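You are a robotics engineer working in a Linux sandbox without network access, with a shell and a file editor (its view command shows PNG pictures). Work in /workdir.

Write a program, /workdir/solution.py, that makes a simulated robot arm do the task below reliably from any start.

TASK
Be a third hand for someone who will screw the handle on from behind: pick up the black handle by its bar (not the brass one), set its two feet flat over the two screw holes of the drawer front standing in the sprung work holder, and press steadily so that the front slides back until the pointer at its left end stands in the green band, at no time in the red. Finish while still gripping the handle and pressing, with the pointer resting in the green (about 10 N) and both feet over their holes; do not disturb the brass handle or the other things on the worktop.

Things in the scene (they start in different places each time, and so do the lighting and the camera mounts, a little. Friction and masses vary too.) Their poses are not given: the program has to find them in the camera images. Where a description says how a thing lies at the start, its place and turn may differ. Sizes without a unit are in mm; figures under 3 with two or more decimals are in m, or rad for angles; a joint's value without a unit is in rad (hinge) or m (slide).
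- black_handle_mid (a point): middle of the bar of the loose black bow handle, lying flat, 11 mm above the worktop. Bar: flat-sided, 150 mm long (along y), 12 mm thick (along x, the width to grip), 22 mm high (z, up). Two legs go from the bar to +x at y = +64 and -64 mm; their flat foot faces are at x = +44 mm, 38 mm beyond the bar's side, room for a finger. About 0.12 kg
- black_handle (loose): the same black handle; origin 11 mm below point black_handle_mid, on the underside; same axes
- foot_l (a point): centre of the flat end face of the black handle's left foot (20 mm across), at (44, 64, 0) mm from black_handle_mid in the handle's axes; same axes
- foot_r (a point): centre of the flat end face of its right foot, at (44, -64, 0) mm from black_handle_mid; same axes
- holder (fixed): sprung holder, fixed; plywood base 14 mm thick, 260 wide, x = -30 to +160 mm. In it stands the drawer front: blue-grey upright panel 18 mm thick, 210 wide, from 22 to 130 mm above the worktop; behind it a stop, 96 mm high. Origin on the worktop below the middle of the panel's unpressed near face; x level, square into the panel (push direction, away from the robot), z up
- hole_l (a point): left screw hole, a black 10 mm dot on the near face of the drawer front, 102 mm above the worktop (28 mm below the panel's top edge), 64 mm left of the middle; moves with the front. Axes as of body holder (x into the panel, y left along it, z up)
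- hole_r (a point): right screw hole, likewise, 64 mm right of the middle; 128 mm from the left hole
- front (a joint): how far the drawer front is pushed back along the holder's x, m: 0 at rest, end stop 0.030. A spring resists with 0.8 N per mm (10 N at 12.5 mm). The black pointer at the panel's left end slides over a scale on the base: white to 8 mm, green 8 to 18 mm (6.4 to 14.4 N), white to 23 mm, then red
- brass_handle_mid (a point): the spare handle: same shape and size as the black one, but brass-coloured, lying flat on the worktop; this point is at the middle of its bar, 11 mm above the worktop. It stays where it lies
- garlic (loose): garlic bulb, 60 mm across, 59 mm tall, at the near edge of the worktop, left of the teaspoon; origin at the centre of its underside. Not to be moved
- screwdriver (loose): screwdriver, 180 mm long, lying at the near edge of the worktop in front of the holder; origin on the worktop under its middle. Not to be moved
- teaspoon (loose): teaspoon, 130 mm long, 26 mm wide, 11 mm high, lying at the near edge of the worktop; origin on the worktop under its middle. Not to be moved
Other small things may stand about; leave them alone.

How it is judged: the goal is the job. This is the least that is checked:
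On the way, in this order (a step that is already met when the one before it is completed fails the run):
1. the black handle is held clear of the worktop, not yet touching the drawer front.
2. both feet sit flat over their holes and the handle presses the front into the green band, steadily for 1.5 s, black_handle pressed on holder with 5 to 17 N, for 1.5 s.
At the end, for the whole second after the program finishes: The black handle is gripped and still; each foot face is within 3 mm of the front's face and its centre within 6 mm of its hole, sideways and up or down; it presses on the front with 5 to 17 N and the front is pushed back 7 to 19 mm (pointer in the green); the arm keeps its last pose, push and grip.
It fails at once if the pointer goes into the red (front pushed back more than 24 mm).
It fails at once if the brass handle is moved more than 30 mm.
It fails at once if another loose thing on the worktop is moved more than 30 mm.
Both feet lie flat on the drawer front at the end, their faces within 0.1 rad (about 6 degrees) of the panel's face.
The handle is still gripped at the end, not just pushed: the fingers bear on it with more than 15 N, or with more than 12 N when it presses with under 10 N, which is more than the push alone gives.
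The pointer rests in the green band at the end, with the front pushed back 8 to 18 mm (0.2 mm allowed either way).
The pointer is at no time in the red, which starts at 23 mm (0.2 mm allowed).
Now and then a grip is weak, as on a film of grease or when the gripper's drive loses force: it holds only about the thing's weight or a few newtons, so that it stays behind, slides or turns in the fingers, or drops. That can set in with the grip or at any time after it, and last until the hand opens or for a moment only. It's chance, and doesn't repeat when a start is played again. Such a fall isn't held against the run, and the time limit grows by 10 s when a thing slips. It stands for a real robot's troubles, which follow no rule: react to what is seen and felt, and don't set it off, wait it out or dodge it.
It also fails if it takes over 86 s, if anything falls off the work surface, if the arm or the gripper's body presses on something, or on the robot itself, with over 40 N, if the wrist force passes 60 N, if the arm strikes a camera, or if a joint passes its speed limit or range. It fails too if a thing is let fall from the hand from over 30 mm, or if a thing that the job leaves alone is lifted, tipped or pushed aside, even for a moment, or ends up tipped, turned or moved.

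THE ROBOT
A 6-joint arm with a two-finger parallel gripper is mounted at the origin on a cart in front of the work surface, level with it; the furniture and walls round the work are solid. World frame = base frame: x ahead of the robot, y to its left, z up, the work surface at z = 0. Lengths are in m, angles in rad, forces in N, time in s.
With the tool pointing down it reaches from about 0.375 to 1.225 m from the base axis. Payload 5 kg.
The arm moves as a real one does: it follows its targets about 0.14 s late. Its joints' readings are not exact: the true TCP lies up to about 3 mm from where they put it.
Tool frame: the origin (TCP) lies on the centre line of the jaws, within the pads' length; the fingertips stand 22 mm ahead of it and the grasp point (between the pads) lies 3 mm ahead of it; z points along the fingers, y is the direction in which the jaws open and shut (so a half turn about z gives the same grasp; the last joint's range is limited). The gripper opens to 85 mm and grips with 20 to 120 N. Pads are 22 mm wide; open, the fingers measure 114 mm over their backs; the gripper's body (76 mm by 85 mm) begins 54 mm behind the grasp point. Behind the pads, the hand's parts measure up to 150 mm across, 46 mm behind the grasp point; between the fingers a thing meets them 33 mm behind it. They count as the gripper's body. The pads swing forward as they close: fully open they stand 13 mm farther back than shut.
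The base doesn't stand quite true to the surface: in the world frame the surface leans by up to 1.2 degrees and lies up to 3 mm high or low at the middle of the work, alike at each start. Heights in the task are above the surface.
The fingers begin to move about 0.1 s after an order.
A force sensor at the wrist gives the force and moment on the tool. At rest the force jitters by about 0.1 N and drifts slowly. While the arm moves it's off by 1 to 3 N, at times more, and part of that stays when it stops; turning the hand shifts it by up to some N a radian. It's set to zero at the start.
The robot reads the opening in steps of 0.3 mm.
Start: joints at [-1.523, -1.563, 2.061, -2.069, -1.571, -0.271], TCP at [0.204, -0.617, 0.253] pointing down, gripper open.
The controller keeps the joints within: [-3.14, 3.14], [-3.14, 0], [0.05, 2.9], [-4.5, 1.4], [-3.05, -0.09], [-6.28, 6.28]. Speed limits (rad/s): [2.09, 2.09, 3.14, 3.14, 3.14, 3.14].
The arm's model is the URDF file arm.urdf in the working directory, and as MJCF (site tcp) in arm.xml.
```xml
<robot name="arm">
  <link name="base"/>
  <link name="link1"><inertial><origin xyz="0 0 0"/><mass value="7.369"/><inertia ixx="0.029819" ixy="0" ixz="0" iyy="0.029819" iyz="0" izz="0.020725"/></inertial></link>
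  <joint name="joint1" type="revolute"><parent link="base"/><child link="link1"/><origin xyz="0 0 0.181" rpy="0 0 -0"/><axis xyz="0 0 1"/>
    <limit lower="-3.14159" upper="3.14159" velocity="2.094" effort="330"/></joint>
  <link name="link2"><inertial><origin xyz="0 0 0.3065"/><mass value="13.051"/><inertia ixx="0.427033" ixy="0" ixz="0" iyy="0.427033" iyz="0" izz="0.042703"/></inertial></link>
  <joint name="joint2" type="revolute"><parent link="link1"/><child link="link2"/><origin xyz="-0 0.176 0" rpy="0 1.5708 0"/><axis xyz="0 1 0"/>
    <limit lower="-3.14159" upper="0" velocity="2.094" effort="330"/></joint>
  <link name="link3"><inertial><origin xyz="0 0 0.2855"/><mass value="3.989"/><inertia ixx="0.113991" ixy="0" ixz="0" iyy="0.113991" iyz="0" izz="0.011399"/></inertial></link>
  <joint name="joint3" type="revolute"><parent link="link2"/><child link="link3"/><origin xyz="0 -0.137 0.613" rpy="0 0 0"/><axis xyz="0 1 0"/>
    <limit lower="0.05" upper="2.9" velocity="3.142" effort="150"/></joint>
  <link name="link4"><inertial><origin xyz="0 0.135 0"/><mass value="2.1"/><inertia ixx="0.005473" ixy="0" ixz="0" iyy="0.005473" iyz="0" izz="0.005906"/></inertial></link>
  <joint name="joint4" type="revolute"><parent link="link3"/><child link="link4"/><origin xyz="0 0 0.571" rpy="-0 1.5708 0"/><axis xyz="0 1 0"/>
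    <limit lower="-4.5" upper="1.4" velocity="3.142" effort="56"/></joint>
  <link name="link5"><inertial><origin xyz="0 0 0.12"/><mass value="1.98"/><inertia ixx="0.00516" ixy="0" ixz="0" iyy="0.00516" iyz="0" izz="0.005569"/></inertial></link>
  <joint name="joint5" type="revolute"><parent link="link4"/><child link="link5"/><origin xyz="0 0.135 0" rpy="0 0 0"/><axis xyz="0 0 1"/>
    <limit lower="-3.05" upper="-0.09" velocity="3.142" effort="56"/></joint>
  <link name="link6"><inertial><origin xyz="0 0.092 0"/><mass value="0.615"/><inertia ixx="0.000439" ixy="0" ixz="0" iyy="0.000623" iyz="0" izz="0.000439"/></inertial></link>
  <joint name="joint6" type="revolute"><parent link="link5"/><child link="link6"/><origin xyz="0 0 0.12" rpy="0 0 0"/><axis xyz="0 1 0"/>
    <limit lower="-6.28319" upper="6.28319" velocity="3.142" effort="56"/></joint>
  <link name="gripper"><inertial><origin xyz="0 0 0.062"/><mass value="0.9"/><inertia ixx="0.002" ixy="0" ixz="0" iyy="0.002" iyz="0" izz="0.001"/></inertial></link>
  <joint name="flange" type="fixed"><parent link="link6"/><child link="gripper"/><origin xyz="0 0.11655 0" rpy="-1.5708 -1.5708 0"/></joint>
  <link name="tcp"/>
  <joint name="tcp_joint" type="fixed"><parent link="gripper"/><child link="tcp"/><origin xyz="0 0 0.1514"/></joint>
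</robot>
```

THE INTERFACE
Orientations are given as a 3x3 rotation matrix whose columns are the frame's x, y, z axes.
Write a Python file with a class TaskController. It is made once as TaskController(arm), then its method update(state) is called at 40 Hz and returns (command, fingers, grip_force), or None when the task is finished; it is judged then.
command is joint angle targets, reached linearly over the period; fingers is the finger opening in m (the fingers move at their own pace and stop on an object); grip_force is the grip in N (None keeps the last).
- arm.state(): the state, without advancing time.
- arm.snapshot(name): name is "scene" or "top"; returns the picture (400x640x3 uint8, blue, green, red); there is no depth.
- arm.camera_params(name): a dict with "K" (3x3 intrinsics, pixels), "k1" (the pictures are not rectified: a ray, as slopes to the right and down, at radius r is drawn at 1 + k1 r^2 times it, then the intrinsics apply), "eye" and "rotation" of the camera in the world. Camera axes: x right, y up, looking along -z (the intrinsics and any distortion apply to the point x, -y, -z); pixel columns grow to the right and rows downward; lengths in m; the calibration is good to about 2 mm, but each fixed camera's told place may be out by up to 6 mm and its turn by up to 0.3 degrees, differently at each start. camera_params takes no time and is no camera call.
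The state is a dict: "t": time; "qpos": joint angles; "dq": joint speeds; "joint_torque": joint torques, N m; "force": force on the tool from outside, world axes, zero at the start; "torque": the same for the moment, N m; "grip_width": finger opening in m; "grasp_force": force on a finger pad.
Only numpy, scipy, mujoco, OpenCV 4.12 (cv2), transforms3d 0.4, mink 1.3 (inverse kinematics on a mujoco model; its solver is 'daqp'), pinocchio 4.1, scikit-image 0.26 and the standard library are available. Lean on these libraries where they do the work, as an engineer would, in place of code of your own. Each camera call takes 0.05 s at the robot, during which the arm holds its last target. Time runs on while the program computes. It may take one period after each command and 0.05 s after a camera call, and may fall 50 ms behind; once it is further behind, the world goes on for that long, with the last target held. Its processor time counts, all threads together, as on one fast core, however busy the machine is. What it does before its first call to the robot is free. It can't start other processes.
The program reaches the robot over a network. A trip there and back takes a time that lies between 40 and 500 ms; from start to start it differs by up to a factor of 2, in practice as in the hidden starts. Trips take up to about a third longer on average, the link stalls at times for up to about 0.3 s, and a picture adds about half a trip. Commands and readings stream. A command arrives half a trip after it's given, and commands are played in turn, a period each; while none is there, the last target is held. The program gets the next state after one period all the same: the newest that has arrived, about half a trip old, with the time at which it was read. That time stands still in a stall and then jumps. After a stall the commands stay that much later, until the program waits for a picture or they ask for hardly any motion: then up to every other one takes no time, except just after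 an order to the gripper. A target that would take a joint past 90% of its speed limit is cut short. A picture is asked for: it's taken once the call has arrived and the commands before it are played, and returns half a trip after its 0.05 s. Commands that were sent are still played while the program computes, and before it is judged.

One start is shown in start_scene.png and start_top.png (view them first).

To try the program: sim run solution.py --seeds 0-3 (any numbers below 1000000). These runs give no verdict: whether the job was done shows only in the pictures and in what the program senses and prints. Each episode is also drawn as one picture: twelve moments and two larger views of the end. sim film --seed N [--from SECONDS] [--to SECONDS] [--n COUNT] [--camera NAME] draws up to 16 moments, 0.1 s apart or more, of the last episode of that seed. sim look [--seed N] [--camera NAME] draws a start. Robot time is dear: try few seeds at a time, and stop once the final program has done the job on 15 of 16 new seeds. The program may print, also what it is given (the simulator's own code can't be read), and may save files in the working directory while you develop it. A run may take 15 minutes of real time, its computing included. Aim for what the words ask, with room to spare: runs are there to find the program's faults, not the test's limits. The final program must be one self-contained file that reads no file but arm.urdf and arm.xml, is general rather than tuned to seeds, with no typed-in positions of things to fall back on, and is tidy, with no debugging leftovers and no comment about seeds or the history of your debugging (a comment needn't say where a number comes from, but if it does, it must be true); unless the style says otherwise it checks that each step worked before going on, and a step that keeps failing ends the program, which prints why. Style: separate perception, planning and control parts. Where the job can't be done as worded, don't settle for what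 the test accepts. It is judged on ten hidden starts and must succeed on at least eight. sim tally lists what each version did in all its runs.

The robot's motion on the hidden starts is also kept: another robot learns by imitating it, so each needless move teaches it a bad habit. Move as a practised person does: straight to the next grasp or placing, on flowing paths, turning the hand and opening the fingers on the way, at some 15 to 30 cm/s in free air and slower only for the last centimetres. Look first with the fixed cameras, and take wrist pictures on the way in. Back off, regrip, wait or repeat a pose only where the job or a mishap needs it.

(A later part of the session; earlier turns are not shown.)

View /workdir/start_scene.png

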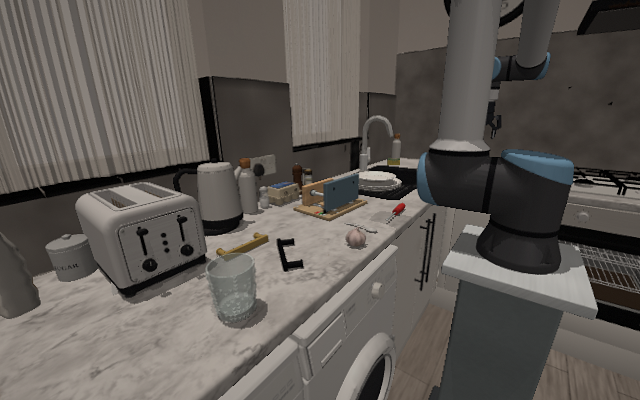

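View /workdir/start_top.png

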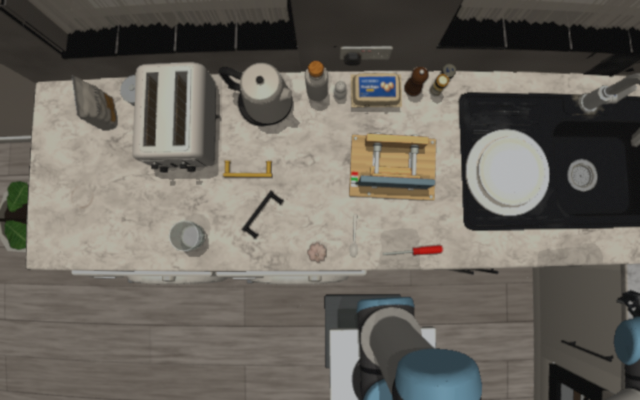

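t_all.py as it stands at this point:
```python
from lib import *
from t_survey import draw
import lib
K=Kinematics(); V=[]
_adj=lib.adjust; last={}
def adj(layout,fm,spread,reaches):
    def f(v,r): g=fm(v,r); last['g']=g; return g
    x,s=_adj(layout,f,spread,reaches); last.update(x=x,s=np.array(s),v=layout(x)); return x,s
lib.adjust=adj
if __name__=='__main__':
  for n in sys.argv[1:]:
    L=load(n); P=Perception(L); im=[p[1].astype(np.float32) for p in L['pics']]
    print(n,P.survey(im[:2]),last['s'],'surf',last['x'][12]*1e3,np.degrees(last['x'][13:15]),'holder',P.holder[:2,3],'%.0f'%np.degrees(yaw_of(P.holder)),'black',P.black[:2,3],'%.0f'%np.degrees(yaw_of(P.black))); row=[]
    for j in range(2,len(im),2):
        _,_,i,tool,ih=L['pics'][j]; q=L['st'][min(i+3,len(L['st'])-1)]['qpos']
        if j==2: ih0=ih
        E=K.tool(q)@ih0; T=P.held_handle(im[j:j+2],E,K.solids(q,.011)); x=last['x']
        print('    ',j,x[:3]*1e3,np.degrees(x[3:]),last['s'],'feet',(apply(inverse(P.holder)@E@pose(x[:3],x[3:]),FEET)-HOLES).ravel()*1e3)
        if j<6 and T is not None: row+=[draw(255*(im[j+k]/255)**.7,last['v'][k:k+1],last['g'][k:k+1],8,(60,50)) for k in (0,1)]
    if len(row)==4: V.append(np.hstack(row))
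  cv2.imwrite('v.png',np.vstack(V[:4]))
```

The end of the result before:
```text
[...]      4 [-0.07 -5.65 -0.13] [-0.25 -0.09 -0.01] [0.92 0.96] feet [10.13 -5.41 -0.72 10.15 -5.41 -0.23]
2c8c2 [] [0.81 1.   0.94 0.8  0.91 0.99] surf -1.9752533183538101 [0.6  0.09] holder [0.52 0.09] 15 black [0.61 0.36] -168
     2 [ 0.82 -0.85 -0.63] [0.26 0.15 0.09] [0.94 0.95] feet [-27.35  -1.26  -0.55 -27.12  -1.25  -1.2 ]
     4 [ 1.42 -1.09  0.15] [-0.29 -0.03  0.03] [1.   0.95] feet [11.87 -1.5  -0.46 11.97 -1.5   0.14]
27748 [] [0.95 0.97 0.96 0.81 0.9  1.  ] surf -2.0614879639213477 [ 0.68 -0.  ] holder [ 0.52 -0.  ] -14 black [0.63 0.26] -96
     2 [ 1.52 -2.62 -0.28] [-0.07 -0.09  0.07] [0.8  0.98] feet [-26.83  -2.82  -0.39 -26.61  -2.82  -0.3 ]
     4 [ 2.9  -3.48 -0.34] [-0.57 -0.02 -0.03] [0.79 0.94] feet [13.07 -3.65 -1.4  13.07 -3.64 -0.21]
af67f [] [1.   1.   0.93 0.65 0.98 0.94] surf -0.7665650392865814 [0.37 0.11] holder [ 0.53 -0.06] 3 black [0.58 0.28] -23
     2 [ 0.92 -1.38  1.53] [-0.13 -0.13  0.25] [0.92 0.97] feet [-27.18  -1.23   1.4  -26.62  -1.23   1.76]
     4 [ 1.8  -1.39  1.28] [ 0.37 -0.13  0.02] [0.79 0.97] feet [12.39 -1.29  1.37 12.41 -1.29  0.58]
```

```bash
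cd /workdir; cat > build.sh <<'E'
cat parts/a_head.py parts/b_perc.py parts/c_plan.py parts/d_ctrl.py > solution.py; cat solution.py parts/z_dev.py > dev.py
E
sh build.sh; sim run dev.py --seeds 4-11 | tee out.txt | grep -v drawn; OMP_NUM_THREADS=1 python t_all.py $(awk '/log /{print $2}' out.txt)
```

```text
seed 4: ran (17.68 s, 0.62 s of it while the program computed)
  peaks (forces smoothed over 0.04 s; joint_speed as a share of its limit): {'wrist_N': 11.99, 'joint_speed': 0.32}
  printed:
    Holding with 10.8 N, front at 13.3 mm, feet within 0.5 mm of their holes
    log 410b7
seed 5: ran (17.33 s, 0.63 s of it while the program computed)
  peaks (forces smoothed over 0.04 s; joint_speed as a share of its limit): {'wrist_N': 12.62, 'joint_speed': 0.46}
  printed:
    Holding with 11.4 N, front at 13.8 mm, feet within 0.8 mm of their holes
    log eef77
seed 6: ran (16.63 s, 0.62 s of it while the program computed)
  peaks (forces smoothed over 0.04 s; joint_speed as a share of its limit): {'wrist_N': 12.08, 'joint_speed': 0.67}
  printed:
    Holding with 11.0 N, front at 13.9 mm, feet within 0.7 mm of their holes
    log 5ae6b
seed 7: ran (18.04 s, 0.62 s of it while the program computed)
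  peaks (forces smoothed over 0.04 s; joint_speed as a share of its limit): {'wrist_N': 13.17, 'joint_speed': 0.44}
  printed:
    Holding with 11.5 N, front at 14.1 mm, feet within 0.7 mm of their holes
    log 6cbbe
seed 8: ran (28.97 s, 1.14 s of it while the program computed)
  peaks (forces smoothed over 0.04 s; joint_speed as a share of its limit): {'wrist_N': 12.77, 'joint_speed': 0.36}
  printed:
    7.6 s: the grip has gone weak
    15.1 s: the grip has gone weak
    Holding with 11.1 N, front at 14.3 mm, feet within 0.9 mm of their holes
    log d64b7
seed 9: ran (16.87 s, 0.82 s of it while the program computed)
  peaks (forces smoothed over 0.04 s; joint_speed as a share of its limit): {'wrist_N': 12.57, 'joint_speed': 0.43}
  printed:
    Holding with 11.4 N, front at 14.2 mm, feet within 0.5 mm of their holes
    log a3954
seed 10: ran (18.85 s, 0.71 s of it while the program computed)
  peaks (forces smoothed over 0.04 s; joint_speed as a share of its limit): {'wrist_N': 11.4, 'joint_speed': 0.67}
  printed:
    Holding with 10.7 N, front at 13.0 mm, feet within 0.8 mm of their holes
    log f8687
seed 11: ran (16.39 s, 0.64 s of it while the program computed)
  peaks (forces smoothed over 0.04 s; joint_speed as a share of its limit): {'wrist_N': 12.1, 'joint_speed': 0.44}
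  printed:
    Holding with 10.3 N, front at 13.3 mm, feet within 1.1 mm of their holes
    log bcb29
8 run
410b7 [] [0.98 1.   0.96 0.72 0.94 0.92] surf -0.8334392346264998 [0.33 0.18] holder [0.54 0.02] -15 black [0.58 0.26] -9
     2 [-1.86  0.07  1.15] [ 0.11 -0.02  0.16] [0.97 0.85] feet [-30.17   0.2    1.17 -29.82   0.2    0.92]
     4 [-1.56 -0.05  0.93] [ 0.06 -0.07  0.16] [0.89 0.89] feet [13.85 -0.1  -0.71 13.86 -0.1  -0.66]
eef77 [] [0.97 0.99 0.96 0.45 0.98 0.79] surf -1.0426314270837047 [ 0.3  -0.16] holder [0.62 0.02] -8 black [0.55 0.23] 114
     2 [3.23 1.04 1.11] [-0.01 -0.08  0.15] [1.   0.98] feet [-25.03   1.17   1.08 -24.69   1.17   1.1 ]
     4 [4.54 0.64 1.08] [-0.42 -0.09  0.06] [0.85 0.89] feet [15.05 -0.4  -0.86 14.9  -0.4  -0.68]
5ae6b [] [0.98 1.   0.81 0.71 0.88 0.99] surf -0.7876126881849512 [ 0.4  -0.25] holder [ 0.62 -0.08] -4 black [0.57 0.35] -151
     2 [  5.23 -10.44   1.2 ] [-0.29 -0.05  0.01] [0.97 1.  ] feet [-22.85 -10.41   0.85 -22.83 -10.41   1.48]
     4 [  6.39 -10.85   1.05] [-0.26 -0.13 -0.1 ] [0.72 1.  ] feet [14.74 -0.39 -0.63 14.45 -0.39 -0.7 ]
6cbbe [] [0.99 1.   0.96 0.51 0.85 0.94] surf -1.7051032973800964 [0.62 0.07] holder [ 0.48 -0.03] -9 black [0.51 0.23] 81
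     2 [ 0.4  -0.66  0.48] [ 0.09 -0.13  0.1 ] [0.98 0.96] feet [-27.79  -0.56   0.62 -27.56  -0.56   0.4 ]
     4 [ 1.15 -0.99  0.49] [-0.25 -0.12 -0.01] [0.93 0.98] feet [14.55 -0.33 -0.78 14.3  -0.33  0.03]
d64b7 [] [1.   1.   0.97 0.51 0.84 0.91] surf -0.48127690882775415 [ 0.39 -0.09] holder [ 0.6  -0.03] 10 black [0.5  0.29] 31
     2 [-12.79   0.06  -0.05] [-0.16  0.04 -0.03] [0.   0.32] feet [-67.46 144.69  92.25 -21.25 153.33  93.26]
     4 [0.96 0.91 0.95] [ 0.08 -0.01  0.14] [0.94 0.91] feet [-27.25   1.05   0.97 -26.95   1.05   0.79]
     6 [1.15 0.4  0.57] [ 0.37 -0.01  0.19] [0.91 0.94] feet [13.79 -0.39 -0.4  13.88 -0.39 -1.15]
a3954 [] [0.99 0.99 0.92 0.9  0.95 0.97] surf -2.0213252882382817 [ 0.57 -0.21] holder [0.6 0. ] 9 black [0.55 0.37] 167
     2 [ 2.12 -2.96  0.13] [-0.29 -0.06  0.21] [1.   0.89] feet [-26.21  -2.74  -0.25 -25.75  -2.74   0.38]
     4 [ 3.21 -3.33  0.18] [-0.39 -0.04  0.14] [0.94 0.82] feet [14.8  -0.37 -0.46 14.63 -0.37 -0.24]
f8687 [] [0.98 0.99 0.93 0.81 0.84 0.99] surf -0.6392412765043619 [ 0.5 -0.1] holder [0.6  0.01] -12 black [0.57 0.44] -137
     2 [ 0.58 -2.53  0.91] [-0.56 -0.02  0.07] [1.   0.92] feet [-27.61  -2.47   0.18 -27.46  -2.46   1.44]
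     4 [ 1.09 -2.86  0.85] [-0.72 -0.13  0.07] [0.91 0.94] feet [13.94 -0.3  -0.68 13.91 -0.3  -0.31]
bcb29 [] [0.99 0.99 0.89 0.92 0.97 0.99] surf -0.6810574258332467 [0.36 0.01] holder [0.51 0.06] -16 black [0.47 0.27] 87
     2 [-3.23 -8.55  0.77] [ 0.21 -0.    0.02] [0.88 0.89] feet [-31.34  -8.54   0.93 -31.29  -8.53   0.46]
     4 [-2.68 -9.14  0.74] [-0.41 -0.04  0.09] [0.78 0.91] feet [14.03 -0.48 -1.11 14.18 -0.47  0.27]
```

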